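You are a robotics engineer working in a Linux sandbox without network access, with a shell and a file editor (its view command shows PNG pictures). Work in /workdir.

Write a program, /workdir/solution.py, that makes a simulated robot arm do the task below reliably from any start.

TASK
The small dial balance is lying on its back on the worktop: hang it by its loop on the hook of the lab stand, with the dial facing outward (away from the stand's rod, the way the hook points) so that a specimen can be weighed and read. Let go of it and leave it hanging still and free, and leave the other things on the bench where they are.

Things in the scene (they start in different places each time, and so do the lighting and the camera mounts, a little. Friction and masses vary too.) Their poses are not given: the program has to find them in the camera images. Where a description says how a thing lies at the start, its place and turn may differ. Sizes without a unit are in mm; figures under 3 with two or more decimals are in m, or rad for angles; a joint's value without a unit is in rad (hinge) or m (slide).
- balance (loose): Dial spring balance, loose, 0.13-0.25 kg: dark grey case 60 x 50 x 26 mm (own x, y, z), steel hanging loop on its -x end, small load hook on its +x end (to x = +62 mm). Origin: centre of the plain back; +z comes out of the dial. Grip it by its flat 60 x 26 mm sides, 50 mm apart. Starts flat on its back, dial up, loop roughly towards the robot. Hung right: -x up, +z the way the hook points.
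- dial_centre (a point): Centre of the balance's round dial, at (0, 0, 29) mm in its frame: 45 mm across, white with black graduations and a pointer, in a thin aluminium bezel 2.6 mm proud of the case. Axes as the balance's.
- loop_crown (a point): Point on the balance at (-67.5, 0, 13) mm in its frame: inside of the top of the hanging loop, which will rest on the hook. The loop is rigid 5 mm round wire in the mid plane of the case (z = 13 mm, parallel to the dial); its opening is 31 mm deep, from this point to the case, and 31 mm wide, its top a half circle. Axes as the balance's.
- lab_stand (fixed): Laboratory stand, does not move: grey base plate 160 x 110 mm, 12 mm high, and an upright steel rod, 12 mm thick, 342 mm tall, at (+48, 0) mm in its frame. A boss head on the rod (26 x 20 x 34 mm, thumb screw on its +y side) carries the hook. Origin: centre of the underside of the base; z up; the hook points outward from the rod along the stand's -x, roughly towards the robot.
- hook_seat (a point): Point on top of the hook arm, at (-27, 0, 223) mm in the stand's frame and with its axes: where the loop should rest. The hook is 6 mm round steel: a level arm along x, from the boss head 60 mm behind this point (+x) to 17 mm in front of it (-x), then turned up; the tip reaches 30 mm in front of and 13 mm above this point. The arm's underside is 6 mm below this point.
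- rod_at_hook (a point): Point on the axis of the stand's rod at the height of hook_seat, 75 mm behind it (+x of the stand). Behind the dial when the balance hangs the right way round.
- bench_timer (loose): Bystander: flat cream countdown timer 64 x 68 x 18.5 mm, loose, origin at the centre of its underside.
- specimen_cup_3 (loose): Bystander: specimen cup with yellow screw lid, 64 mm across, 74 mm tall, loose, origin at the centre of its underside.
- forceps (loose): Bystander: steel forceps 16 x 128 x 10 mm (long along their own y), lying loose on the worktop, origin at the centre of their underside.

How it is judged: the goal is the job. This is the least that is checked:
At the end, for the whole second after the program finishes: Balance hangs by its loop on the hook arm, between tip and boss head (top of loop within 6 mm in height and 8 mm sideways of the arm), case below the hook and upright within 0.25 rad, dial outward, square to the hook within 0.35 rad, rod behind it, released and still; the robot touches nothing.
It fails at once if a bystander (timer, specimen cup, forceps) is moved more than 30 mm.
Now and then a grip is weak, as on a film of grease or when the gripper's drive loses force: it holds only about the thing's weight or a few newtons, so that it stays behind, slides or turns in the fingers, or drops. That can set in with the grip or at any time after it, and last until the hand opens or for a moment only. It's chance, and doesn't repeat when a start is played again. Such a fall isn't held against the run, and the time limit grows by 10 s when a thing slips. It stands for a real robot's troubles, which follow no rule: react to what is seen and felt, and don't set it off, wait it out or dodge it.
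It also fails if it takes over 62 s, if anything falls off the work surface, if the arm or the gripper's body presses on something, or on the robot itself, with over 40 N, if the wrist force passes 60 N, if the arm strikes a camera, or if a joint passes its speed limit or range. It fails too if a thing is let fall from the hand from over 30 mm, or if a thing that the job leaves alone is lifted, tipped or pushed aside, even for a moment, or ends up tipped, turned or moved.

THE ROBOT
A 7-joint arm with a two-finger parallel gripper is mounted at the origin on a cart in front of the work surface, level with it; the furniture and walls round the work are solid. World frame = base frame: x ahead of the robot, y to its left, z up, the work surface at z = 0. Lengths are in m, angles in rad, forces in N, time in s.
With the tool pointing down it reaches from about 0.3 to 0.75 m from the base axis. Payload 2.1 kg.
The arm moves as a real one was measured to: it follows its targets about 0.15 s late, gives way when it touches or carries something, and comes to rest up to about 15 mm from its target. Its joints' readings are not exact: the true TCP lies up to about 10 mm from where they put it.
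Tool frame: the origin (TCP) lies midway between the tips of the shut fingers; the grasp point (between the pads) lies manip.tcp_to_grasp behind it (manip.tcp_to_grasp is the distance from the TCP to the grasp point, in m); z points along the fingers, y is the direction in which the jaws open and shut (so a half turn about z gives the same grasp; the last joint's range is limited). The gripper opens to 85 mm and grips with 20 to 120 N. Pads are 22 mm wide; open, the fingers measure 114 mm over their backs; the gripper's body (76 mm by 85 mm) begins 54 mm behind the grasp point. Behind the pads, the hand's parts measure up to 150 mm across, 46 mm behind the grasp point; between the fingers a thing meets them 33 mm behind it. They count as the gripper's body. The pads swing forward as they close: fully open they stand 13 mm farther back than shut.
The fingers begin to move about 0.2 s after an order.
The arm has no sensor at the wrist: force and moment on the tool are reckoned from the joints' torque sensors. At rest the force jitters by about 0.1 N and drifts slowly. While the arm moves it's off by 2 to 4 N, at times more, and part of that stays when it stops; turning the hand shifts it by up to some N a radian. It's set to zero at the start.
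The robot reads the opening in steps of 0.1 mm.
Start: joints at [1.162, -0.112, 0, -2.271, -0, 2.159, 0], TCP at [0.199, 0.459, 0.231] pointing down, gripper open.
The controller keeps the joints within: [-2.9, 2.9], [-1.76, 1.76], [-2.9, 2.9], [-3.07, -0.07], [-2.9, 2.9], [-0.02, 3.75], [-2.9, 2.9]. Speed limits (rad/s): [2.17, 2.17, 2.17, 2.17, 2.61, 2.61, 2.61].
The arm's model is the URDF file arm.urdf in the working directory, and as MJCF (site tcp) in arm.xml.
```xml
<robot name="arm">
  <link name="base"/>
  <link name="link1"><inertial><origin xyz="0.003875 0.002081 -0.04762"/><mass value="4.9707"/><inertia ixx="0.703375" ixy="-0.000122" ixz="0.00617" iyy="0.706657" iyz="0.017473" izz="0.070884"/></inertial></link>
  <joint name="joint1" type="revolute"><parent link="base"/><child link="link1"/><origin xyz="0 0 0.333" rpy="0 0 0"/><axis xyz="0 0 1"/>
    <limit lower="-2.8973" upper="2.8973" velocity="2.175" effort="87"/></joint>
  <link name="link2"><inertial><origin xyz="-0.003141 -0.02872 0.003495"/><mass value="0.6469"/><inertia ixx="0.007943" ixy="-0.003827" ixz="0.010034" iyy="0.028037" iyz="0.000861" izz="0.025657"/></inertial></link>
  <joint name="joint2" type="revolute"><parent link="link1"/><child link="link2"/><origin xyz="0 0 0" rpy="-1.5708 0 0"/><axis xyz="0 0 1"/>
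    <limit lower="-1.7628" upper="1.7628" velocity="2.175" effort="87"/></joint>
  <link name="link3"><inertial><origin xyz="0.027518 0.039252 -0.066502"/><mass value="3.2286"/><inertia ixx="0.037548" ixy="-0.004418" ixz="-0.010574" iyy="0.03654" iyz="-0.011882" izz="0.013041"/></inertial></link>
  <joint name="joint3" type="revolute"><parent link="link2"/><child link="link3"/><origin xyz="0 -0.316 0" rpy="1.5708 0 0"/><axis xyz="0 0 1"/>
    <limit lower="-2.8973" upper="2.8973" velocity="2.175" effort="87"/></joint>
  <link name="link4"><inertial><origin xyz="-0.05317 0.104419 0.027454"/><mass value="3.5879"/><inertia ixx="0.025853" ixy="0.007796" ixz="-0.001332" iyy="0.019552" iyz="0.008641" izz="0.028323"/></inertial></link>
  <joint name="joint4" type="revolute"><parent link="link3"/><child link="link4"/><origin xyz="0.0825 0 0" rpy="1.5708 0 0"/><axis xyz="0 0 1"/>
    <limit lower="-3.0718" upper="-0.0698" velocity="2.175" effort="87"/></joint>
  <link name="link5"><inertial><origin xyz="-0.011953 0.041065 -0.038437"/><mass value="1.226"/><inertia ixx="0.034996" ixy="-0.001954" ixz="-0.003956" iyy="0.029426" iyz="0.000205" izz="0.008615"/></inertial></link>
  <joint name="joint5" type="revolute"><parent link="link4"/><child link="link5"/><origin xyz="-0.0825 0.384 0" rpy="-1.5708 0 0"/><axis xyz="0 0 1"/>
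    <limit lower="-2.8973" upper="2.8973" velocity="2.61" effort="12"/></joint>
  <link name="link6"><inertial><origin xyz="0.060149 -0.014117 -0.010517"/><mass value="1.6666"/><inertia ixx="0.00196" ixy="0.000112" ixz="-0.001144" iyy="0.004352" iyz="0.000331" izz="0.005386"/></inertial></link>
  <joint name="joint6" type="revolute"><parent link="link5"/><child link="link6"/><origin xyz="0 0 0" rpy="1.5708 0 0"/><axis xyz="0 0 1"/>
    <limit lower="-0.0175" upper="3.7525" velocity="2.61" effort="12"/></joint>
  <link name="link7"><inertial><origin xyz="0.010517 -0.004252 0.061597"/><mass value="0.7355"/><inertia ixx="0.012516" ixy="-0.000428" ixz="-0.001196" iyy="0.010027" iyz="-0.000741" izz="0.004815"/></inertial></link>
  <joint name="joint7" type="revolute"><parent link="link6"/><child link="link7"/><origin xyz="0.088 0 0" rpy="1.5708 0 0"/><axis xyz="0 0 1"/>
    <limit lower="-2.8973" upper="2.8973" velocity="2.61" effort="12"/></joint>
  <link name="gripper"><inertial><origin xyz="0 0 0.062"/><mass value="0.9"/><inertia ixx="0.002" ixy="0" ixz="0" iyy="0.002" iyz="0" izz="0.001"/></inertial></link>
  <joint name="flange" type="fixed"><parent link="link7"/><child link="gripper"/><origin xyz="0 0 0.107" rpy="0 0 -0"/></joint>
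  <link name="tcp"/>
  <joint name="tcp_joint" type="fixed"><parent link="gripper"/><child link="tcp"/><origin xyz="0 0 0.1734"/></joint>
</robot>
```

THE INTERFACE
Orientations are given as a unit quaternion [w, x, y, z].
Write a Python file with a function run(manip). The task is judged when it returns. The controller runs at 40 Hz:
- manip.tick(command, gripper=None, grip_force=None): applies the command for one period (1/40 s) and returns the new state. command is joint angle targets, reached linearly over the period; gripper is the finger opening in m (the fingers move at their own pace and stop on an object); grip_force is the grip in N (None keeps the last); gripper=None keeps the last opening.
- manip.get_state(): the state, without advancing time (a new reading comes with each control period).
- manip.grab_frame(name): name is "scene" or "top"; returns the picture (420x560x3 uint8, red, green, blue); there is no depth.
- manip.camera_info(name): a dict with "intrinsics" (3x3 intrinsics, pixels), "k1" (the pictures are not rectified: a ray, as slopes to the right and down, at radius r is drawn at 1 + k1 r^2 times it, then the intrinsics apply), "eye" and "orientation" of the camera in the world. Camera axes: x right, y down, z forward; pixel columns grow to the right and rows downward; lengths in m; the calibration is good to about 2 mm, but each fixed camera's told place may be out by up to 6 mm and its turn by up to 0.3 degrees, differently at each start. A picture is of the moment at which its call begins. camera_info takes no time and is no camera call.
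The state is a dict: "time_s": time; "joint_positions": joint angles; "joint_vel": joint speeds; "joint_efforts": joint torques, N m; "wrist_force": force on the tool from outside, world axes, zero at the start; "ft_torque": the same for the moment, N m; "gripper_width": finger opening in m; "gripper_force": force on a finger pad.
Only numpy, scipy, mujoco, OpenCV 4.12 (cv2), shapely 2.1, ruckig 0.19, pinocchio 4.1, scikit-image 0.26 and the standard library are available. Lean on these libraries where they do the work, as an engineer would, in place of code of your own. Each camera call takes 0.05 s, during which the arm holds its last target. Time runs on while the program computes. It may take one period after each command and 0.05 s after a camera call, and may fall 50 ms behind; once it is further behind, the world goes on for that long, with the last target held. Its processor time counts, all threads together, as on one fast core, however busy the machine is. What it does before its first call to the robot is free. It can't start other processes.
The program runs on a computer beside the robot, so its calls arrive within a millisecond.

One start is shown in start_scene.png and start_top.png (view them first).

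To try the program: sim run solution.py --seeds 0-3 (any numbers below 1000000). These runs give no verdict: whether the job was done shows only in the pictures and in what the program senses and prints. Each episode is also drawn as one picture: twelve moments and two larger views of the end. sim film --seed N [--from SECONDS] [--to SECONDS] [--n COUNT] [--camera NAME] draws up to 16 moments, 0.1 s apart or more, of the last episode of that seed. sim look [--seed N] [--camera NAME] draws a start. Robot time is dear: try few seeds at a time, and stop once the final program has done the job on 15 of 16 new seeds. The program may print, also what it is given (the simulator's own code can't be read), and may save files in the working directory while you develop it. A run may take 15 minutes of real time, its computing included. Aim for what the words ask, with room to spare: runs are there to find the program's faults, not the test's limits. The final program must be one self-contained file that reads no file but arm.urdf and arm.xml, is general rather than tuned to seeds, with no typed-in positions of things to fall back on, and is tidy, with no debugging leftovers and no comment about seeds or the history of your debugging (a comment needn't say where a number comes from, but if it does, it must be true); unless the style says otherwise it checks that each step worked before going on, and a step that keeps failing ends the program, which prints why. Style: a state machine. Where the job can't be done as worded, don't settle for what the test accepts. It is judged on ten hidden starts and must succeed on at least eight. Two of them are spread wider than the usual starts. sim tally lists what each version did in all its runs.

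```bash
cd /workdir; ls -la; cat arm.xml; sim --help; nproc
```

View /workdir/start_scene.png

View /workdir/start_top.png

```text
total 744
drwxr-xr-x  3 agent agent   4096 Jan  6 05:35 .
drwxr-xr-x 23 root  root    4096 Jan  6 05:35 ..
-rw-r--r--  1 agent agent   3563 Jan  1  1970 arm.urdf
-rw-r--r--  1 agent agent   2534 Jan  1  1970 arm.xml
drwxr-xr-x  2 agent agent   4096 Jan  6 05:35 pics
-rw-r--r--  1 agent agent 390310 Jan  1  1970 start_scene.png
-rw-r--r--  1 agent agent 346905 Jan  1  1970 start_top.png
<mujoco model="arm">
  <compiler angle="radian" eulerseq="XYZ"/>
  <worldbody>
    <body name="link1" pos="0 0 0.333" euler="0 0 0">
      <joint name="joint1" axis="0 0 1" range="-2.8973 2.8973" armature="0.178"/>
      <inertial pos="0.003875 0.002081 -0.04762" mass="4.9707" fullinertia="0.703375 0.706657 0.070884 -0.000122 0.00617 0.017473"/>
      <body name="link2" pos="0 0 0" euler="-1.5708 0 0">
        <joint name="joint2" axis="0 0 1" range="-1.7628 1.7628" armature="0.224"/>
        <inertial pos="-0.003141 -0.02872 0.003495" mass="0.6469" fullinertia="0.007943 0.028037 0.025657 -0.003827 0.010034 0.000861"/>
        <body name="link3" pos="0 -0.316 0" euler="1.5708 0 0">
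          <joint name="joint3" axis="0 0 1" range="-2.8973 2.8973" armature="0.163"/>
          <inertial pos="0.027518 0.039252 -0.066502" mass="3.2286" fullinertia="0.037548 0.03654 0.013041 -0.004418 -0.010574 -0.011882"/>
          <body name="link4" pos="0.0825 0 0" euler="1.5708 0 0">
            <joint name="joint4" axis="0 0 1" range="-3.0718 -0.0698" armature="0.0147"/>
            <inertial pos="-0.05317 0.104419 0.027454" mass="3.5879" fullinertia="0.025853 0.019552 0.028323 0.007796 -0.001332 0.008641"/>
            <body name="link5" pos="-0.0825 0.384 0" euler="-1.5708 0 0">
              <joint name="joint5" axis="0 0 1" range="-2.8973 2.8973" armature="0.0793"/>
              <inertial pos="-0.011953 0.041065 -0.038437" mass="1.226" fullinertia="0.034996 0.029426 0.008615 -0.001954 -0.003956 0.000205"/>
              <body name="link6" pos="0 0 0" euler="1.5708 0 0">
                <joint name="joint6" axis="0 0 1" range="-0.0175 3.7525" armature="0.0414"/>
                <inertial pos="0.060149 -0.014117 -0.010517" mass="1.6666" fullinertia="0.00196 0.004352 0.005386 0.000112 -0.001144 0.000331"/>
                <body name="link7" pos="0.088 0 0" euler="1.5708 0 0">
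                  <joint name="joint7" axis="0 0 1" range="-2.8973 2.8973" armature="0.0268"/>
                  <inertial pos="0.010517 -0.004252 0.061597" mass="0.7355" fullinertia="0.012516 0.010027 0.004815 -0.000428 -0.001196 -0.000741"/>
                  <body name="gripper" pos="0 0 0.107" euler="0 0 -0">
                    <inertial pos="0 0 0.062" mass="0.9" diaginertia="0.002 0.002 0.001"/>
                    <site name="tcp" pos="0 0 0.1734"/>
                  </body>
                </body>
              </body>
            </body>
          </body>
        </body>
      </body>
    </body>
  </worldbody>
</mujoco>usage: sim [-h] {run,look,film,tally} ...

positional arguments:
  {run,look,film,tally}

options:
  -h, --help            show this help message and exit
4
```

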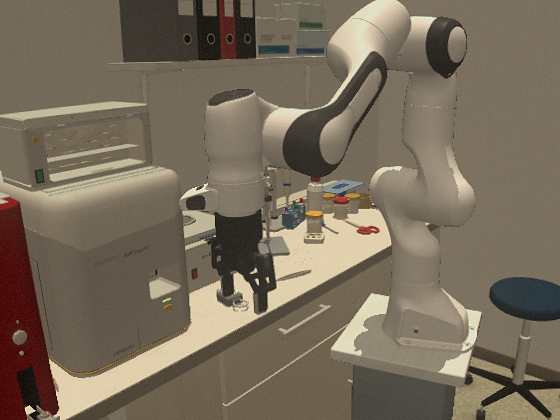

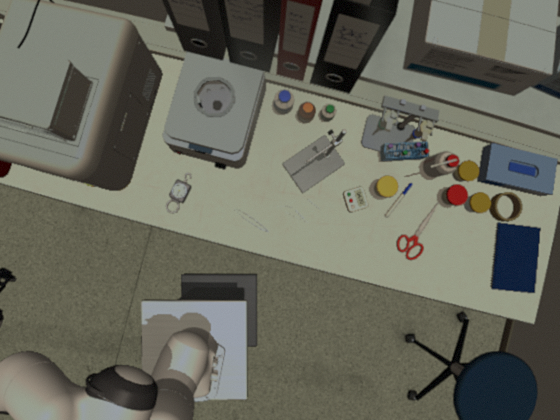

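```bash
cd /workdir; for c in run look film tally; do sim $c --help; done; cat > probe.py <<'E'
import numpy as np, cv2
def run(manip):
    print(manip.get_state(), manip.tcp_to_grasp, [a for a in dir(manip) if not a.startswith('_')])
    for n in ('scene','top'):
        print(n, manip.camera_info(n))
E
sim run probe.py --seeds 0-1; ls pics
```

```text
usage: sim run [-h] [--seeds SEEDS] [--film] program

positional arguments:
  program

options:
  -h, --help     show this help message and exit
  --seeds SEEDS
  --film
usage: sim look [-h] [--seed SEED] [--camera CAMERA]

options:
  -h, --help       show this help message and exit
  --seed SEED
  --camera CAMERA
usage: sim film [-h] [--seed SEED] [--from START] [--to STOP] [--n N]
                [--camera CAMERA]

options:
  -h, --help       show this help message and exit
  --seed SEED
  --from START
  --to STOP
  --n N
  --camera CAMERA
usage: sim tally [-h] [program]

positional arguments:
  program

options:
  -h, --help  show this help message and exit
seed 0: ran (1.3 s)
  peaks (forces smoothed over 0.04 s; joint_speed as a share of its limit): {'wrist_N': 0.04, 'joint_speed': 0.0}
  printed:
    {'time_s': 0.0, 'joint_positions': array([ 1.16199817e+00, -1.12107701e-01,  3.12342930e-06, -2.27230745e+00,
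           -2.20218006e-07,  2.15901755e+00,  2.87220989e-06]), 'joint_vel': array([-0.00205561, -0.00084553, -0.00183904, -0.00020231,  0.00104225,
            0.0028394 ,  0.00013338]), 'joint_efforts': array([-4.27593177e-03, -2.62926171e+01, -1.26429106e-01,  2.27159079e+01,
            5.79965514e-01,  2.53475837e+00,  4.78965467e-02]), 'wrist_force': array([0., 0., 0.]), 'ft_torque': array([-0.00354998, -0.00229626, -0.00533974]), 'gripper_force': 0.0, 'gripper_width': 0.085344} 0.0187 ['IKError', 'camera_info', 'get_state', 'grab_frame', 'tcp_to_grasp', 'tick']
    scene {'intrinsics': array([[543.62659416,   0.        , 286.15204892],
           [  0.        , 543.62659416, 213.41627279],
           [  0.        ,   0.        ,   1.        ]]), 'k1': -0.13626952000889653, 'eye': array([-0.20882745,  1.14415445,  0.63676949]), 'orientation': array([ 0.13046702, -0.16008058,  0.79367079, -0.57222307])}
    top {'intrinsics': array([[482.84172274,   0.        , 273.72038242],
           [  0.        , 482.84172274, 200.26364099],
           [  0.        ,   0.        ,   1.        ]]), 'k1': -0.13048473601612026, 'eye': array([ 0.35434602, -0.20623781,  1.45937523]), 'orientation': array([-0.02515678,  0.70760738, -0.70567135,  0.02620838])}
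seed 1: ran (1.3 s)
  peaks (forces smoothed over 0.04 s; joint_speed as a share of its limit): {'wrist_N': 0.04, 'joint_speed': 0.0}
  printed:
    {'time_s': 0.0, 'joint_positions': array([ 1.16200001e+00, -1.12106022e-01,  5.67973218e-07, -2.27230927e+00,
            2.97414798e-07,  2.15902239e+00, -7.49678786e-07]), 'joint_vel': array([-1.75886513e-03, -9.19020165e-05,  2.03257265e-03,  1.55321763e-03,
            1.29698212e-03,  1.29905995e-03,  7.14755240e-04]), 'joint_efforts': array([-3.72719201e-03, -2.62885339e+01, -1.24466189e-01,  2.27207684e+01,
            5.83602727e-01,  2.53632658e+00,  4.78326156e-02]), 'wrist_force': array([0., 0., 0.]), 'ft_torque': array([ 0.00526931, -0.01205593,  0.00356687]), 'gripper_force': 0.0, 'gripper_width': 0.085344} 0.0187 ['IKError', 'camera_info', 'get_state', 'grab_frame', 'tcp_to_grasp', 'tick']
    scene {'intrinsics': array([[543.62659416,   0.        , 286.15204892],
           [  0.        , 543.62659416, 213.41627279],
           [  0.        ,   0.        ,   1.        ]]), 'k1': -0.13626952000889653, 'eye': array([-0.19265634,  1.16253928,  0.63943863]), 'orientation': array([ 0.13068539, -0.17739583,  0.7912667 , -0.57039378])}
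    top {'intrinsics': array([[482.84172274,   0.        , 273.72038242],
           [  0.        , 482.84172274, 200.26364099],
           [  0.        ,   0.        ,   1.        ]]), 'k1': -0.13048473601612026, 'eye': array([ 0.35412225, -0.21692841,  1.45489148]), 'orientation': array([ 0.01485815, -0.7000924 ,  0.71364062, -0.01915557])}
2 run
```

```bash
cd /workdir; find pics; for s in 1 2 3 4 5 6; do sim look --seed $s --camera top;  sim look --seed $s --camera scene; done; find pics
```

```text
pics
picture: /workdir/pics/look_1.png
picture: /workdir/pics/look_2.png
picture: /workdir/pics/look_3.png
picture: /workdir/pics/look_4.png
picture: /workdir/pics/look_5.png
picture: /workdir/pics/look_6.png
picture: /workdir/pics/look_7.png
picture: /workdir/pics/look_8.png
picture: /workdir/pics/look_9.png
picture: /workdir/pics/look_10.png
picture: /workdir/pics/look_11.png
picture: /workdir/pics/look_12.png
pics
pics/look_12.png
pics/look_5.png
pics/look_10.png
pics/look_8.png
pics/look_9.png
pics/look_4.png
pics/look_3.png
pics/look_6.png
pics/look_7.png
pics/look_11.png
pics/look_1.png
pics/look_2.png
```

```bash
cd /workdir; python3 -c "
import cv2,numpy as np
L=[cv2.imread(f'pics/look_{i}.png') for i in range(1,13)]
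print(L[0].shape)
cv2.imwrite('a.png',np.vstack([np.hstack(L[0:6:2]),np.hstack(L[6::2])]))
cv2.imwrite('b.png',np.vstack([np.hstack(L[1:6:2]),np.hstack(L[7::2])]))
"
```

View /workdir/a.png

View /workdir/b.png

```text
(420, 560, 3)
```

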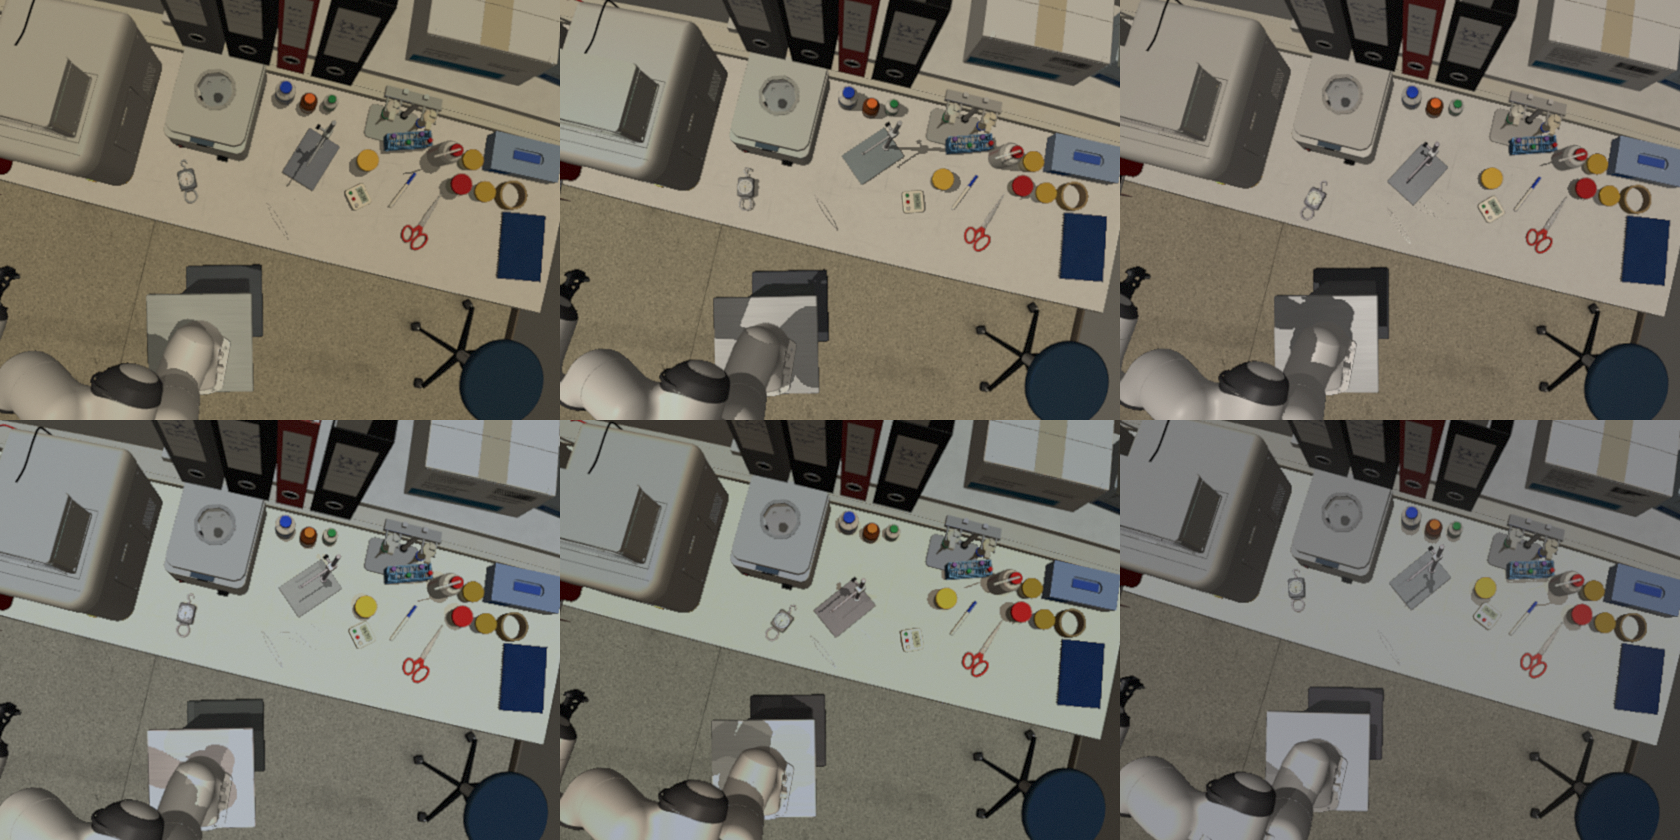

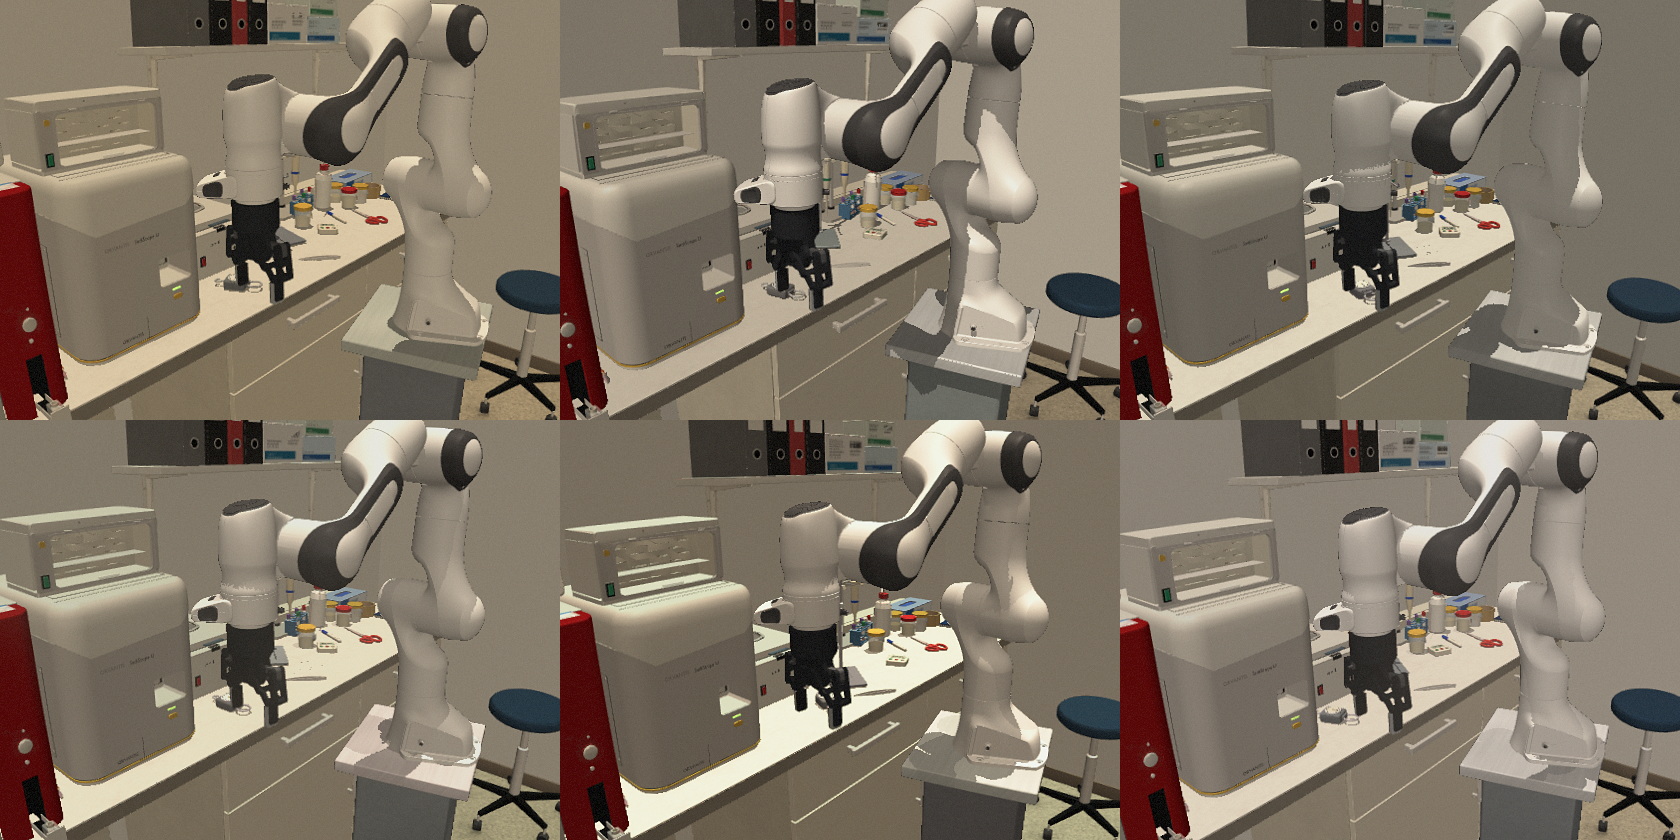

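```bash
cd /workdir; python3 -c "
import cv2,numpy as np
L=[cv2.imread(f'pics/look_{i}.png')[95:245,155:385] for i in range(1,13,2)]
L=[cv2.resize(x,None,fx=4,fy=4,interpolation=cv2.INTER_CUBIC) for x in L]
cv2.imwrite('a.png',np.vstack([np.hstack(L[0:2]),np.hstack(L[2:4]),np.hstack(L[4:6])]))
"
```

View /workdir/a.png

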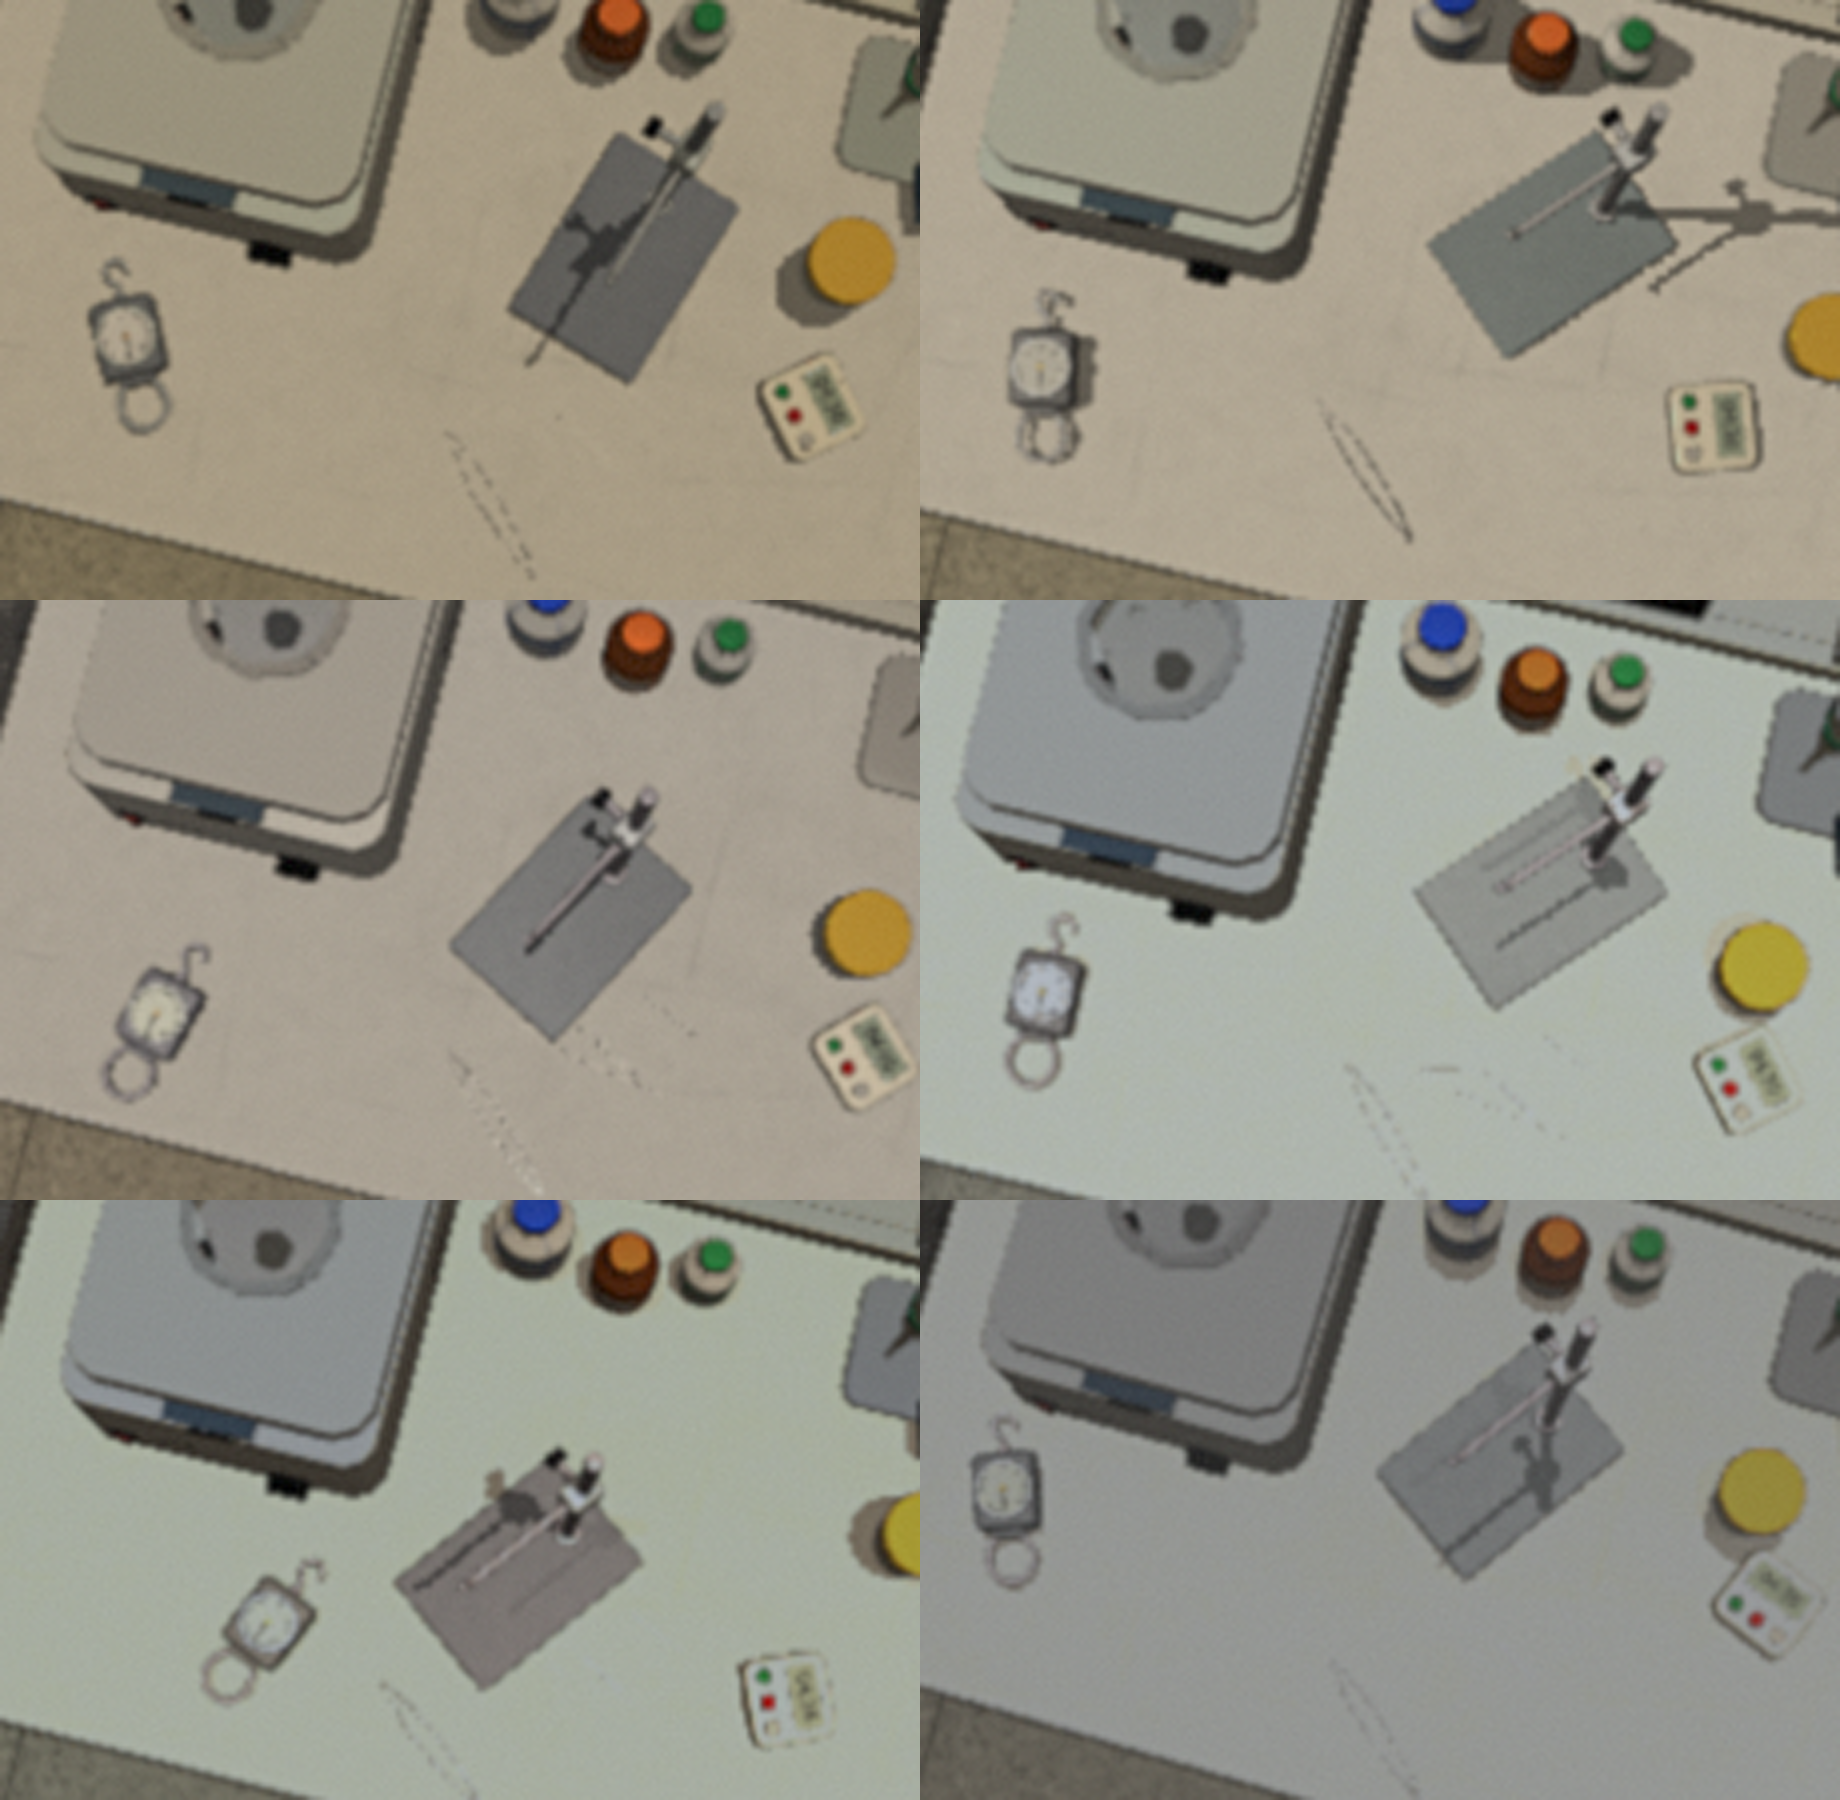

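```bash
cd /workdir; mkdir -p data; cat > probe.py <<'E'
import numpy as np, pickle, time
def run(manip):
    d={n:(manip.camera_info(n),[manip.grab_frame(n) for _ in range(2)]) for n in ('top','scene')}
    pickle.dump(d,open('data/start_%d.pkl'%int(time.time()*1000),'wb'))
E
sim run probe.py --seeds 0-11 | grep seed; ls data
cat > ortho.py <<'E'
import numpy as np,cv2,pickle,glob
from scipy.spatial.transform import Rotation as Ro
def proj(c,P):
    R=Ro.from_quat(np.roll(c['orientation'],-1)).as_matrix()
    p=(P-c['eye'])@R; s=p[...,:2]/p[...,2:]
    s=s*(1+c['k1']*(s**2).sum(-1,keepdims=True)); K=c['intrinsics']
    return s*K[0,0]+K[:2,2]
out=[]
for f in sorted(glob.glob('data/start*')):
    c,im=pickle.load(open(f,'rb'))['top']
    print(np.std(im[0].astype(float)-im[1])/1.41)
    X,Y=np.meshgrid(np.arange(.75,.15,-.002),np.arange(.35,-.65,-.002),indexing='ij')
    uv=proj(c,np.stack([X,Y,0*X],-1)).astype(np.float32)
    o=cv2.remap(im[0][...,::-1],uv[...,0],uv[...,1],cv2.INTER_CUBIC)
    for x in np.arange(.2,.75,.1): 
        for y in np.arange(-.6,.35,.1): cv2.circle(o,(int(round((.35-y)/.002)),int(round((.75-x)/.002))),1,(0,0,255) if abs(y)>.01 else (255,0,0),-1)
    out.append(o)
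cv2.imwrite('a.png',np.vstack([np.hstack(out[i:i+3]) for i in range(0,12,3)]))
E
python3 ortho.py
```

View /workdir/a.png

```text
seed 0: ran (1.5 s)
seed 1: ran (1.5 s)
seed 2: ran (1.5 s)
seed 3: ran (1.5 s)
seed 4: ran (1.5 s)
seed 5: ran (1.5 s)
seed 6: ran (1.5 s)
seed 7: ran (1.5 s)
seed 8: ran (1.5 s)
seed 9: ran (1.5 s)
seed 10: ran (1.5 s)
seed 11: ran (1.5 s)
start_1799213918502.pkl
start_1799213918529.pkl
start_1799213918751.pkl
start_1799213919511.pkl
start_1799213925178.pkl
start_1799213925252.pkl
start_1799213926871.pkl
start_1799213932450.pkl
start_1799213934256.pkl
start_1799213935277.pkl
start_1799213936488.pkl
start_1799213939204.pkl
1.3639951741245389
1.3630922040471452
1.3467956782397315
1.3274186404336876
1.3899414041755795
1.3720260934794342
1.3713307106198065
1.4367160832547012
1.369157039245165
1.3753392462916936
1.3042928429833964
1.3817583155369633
```

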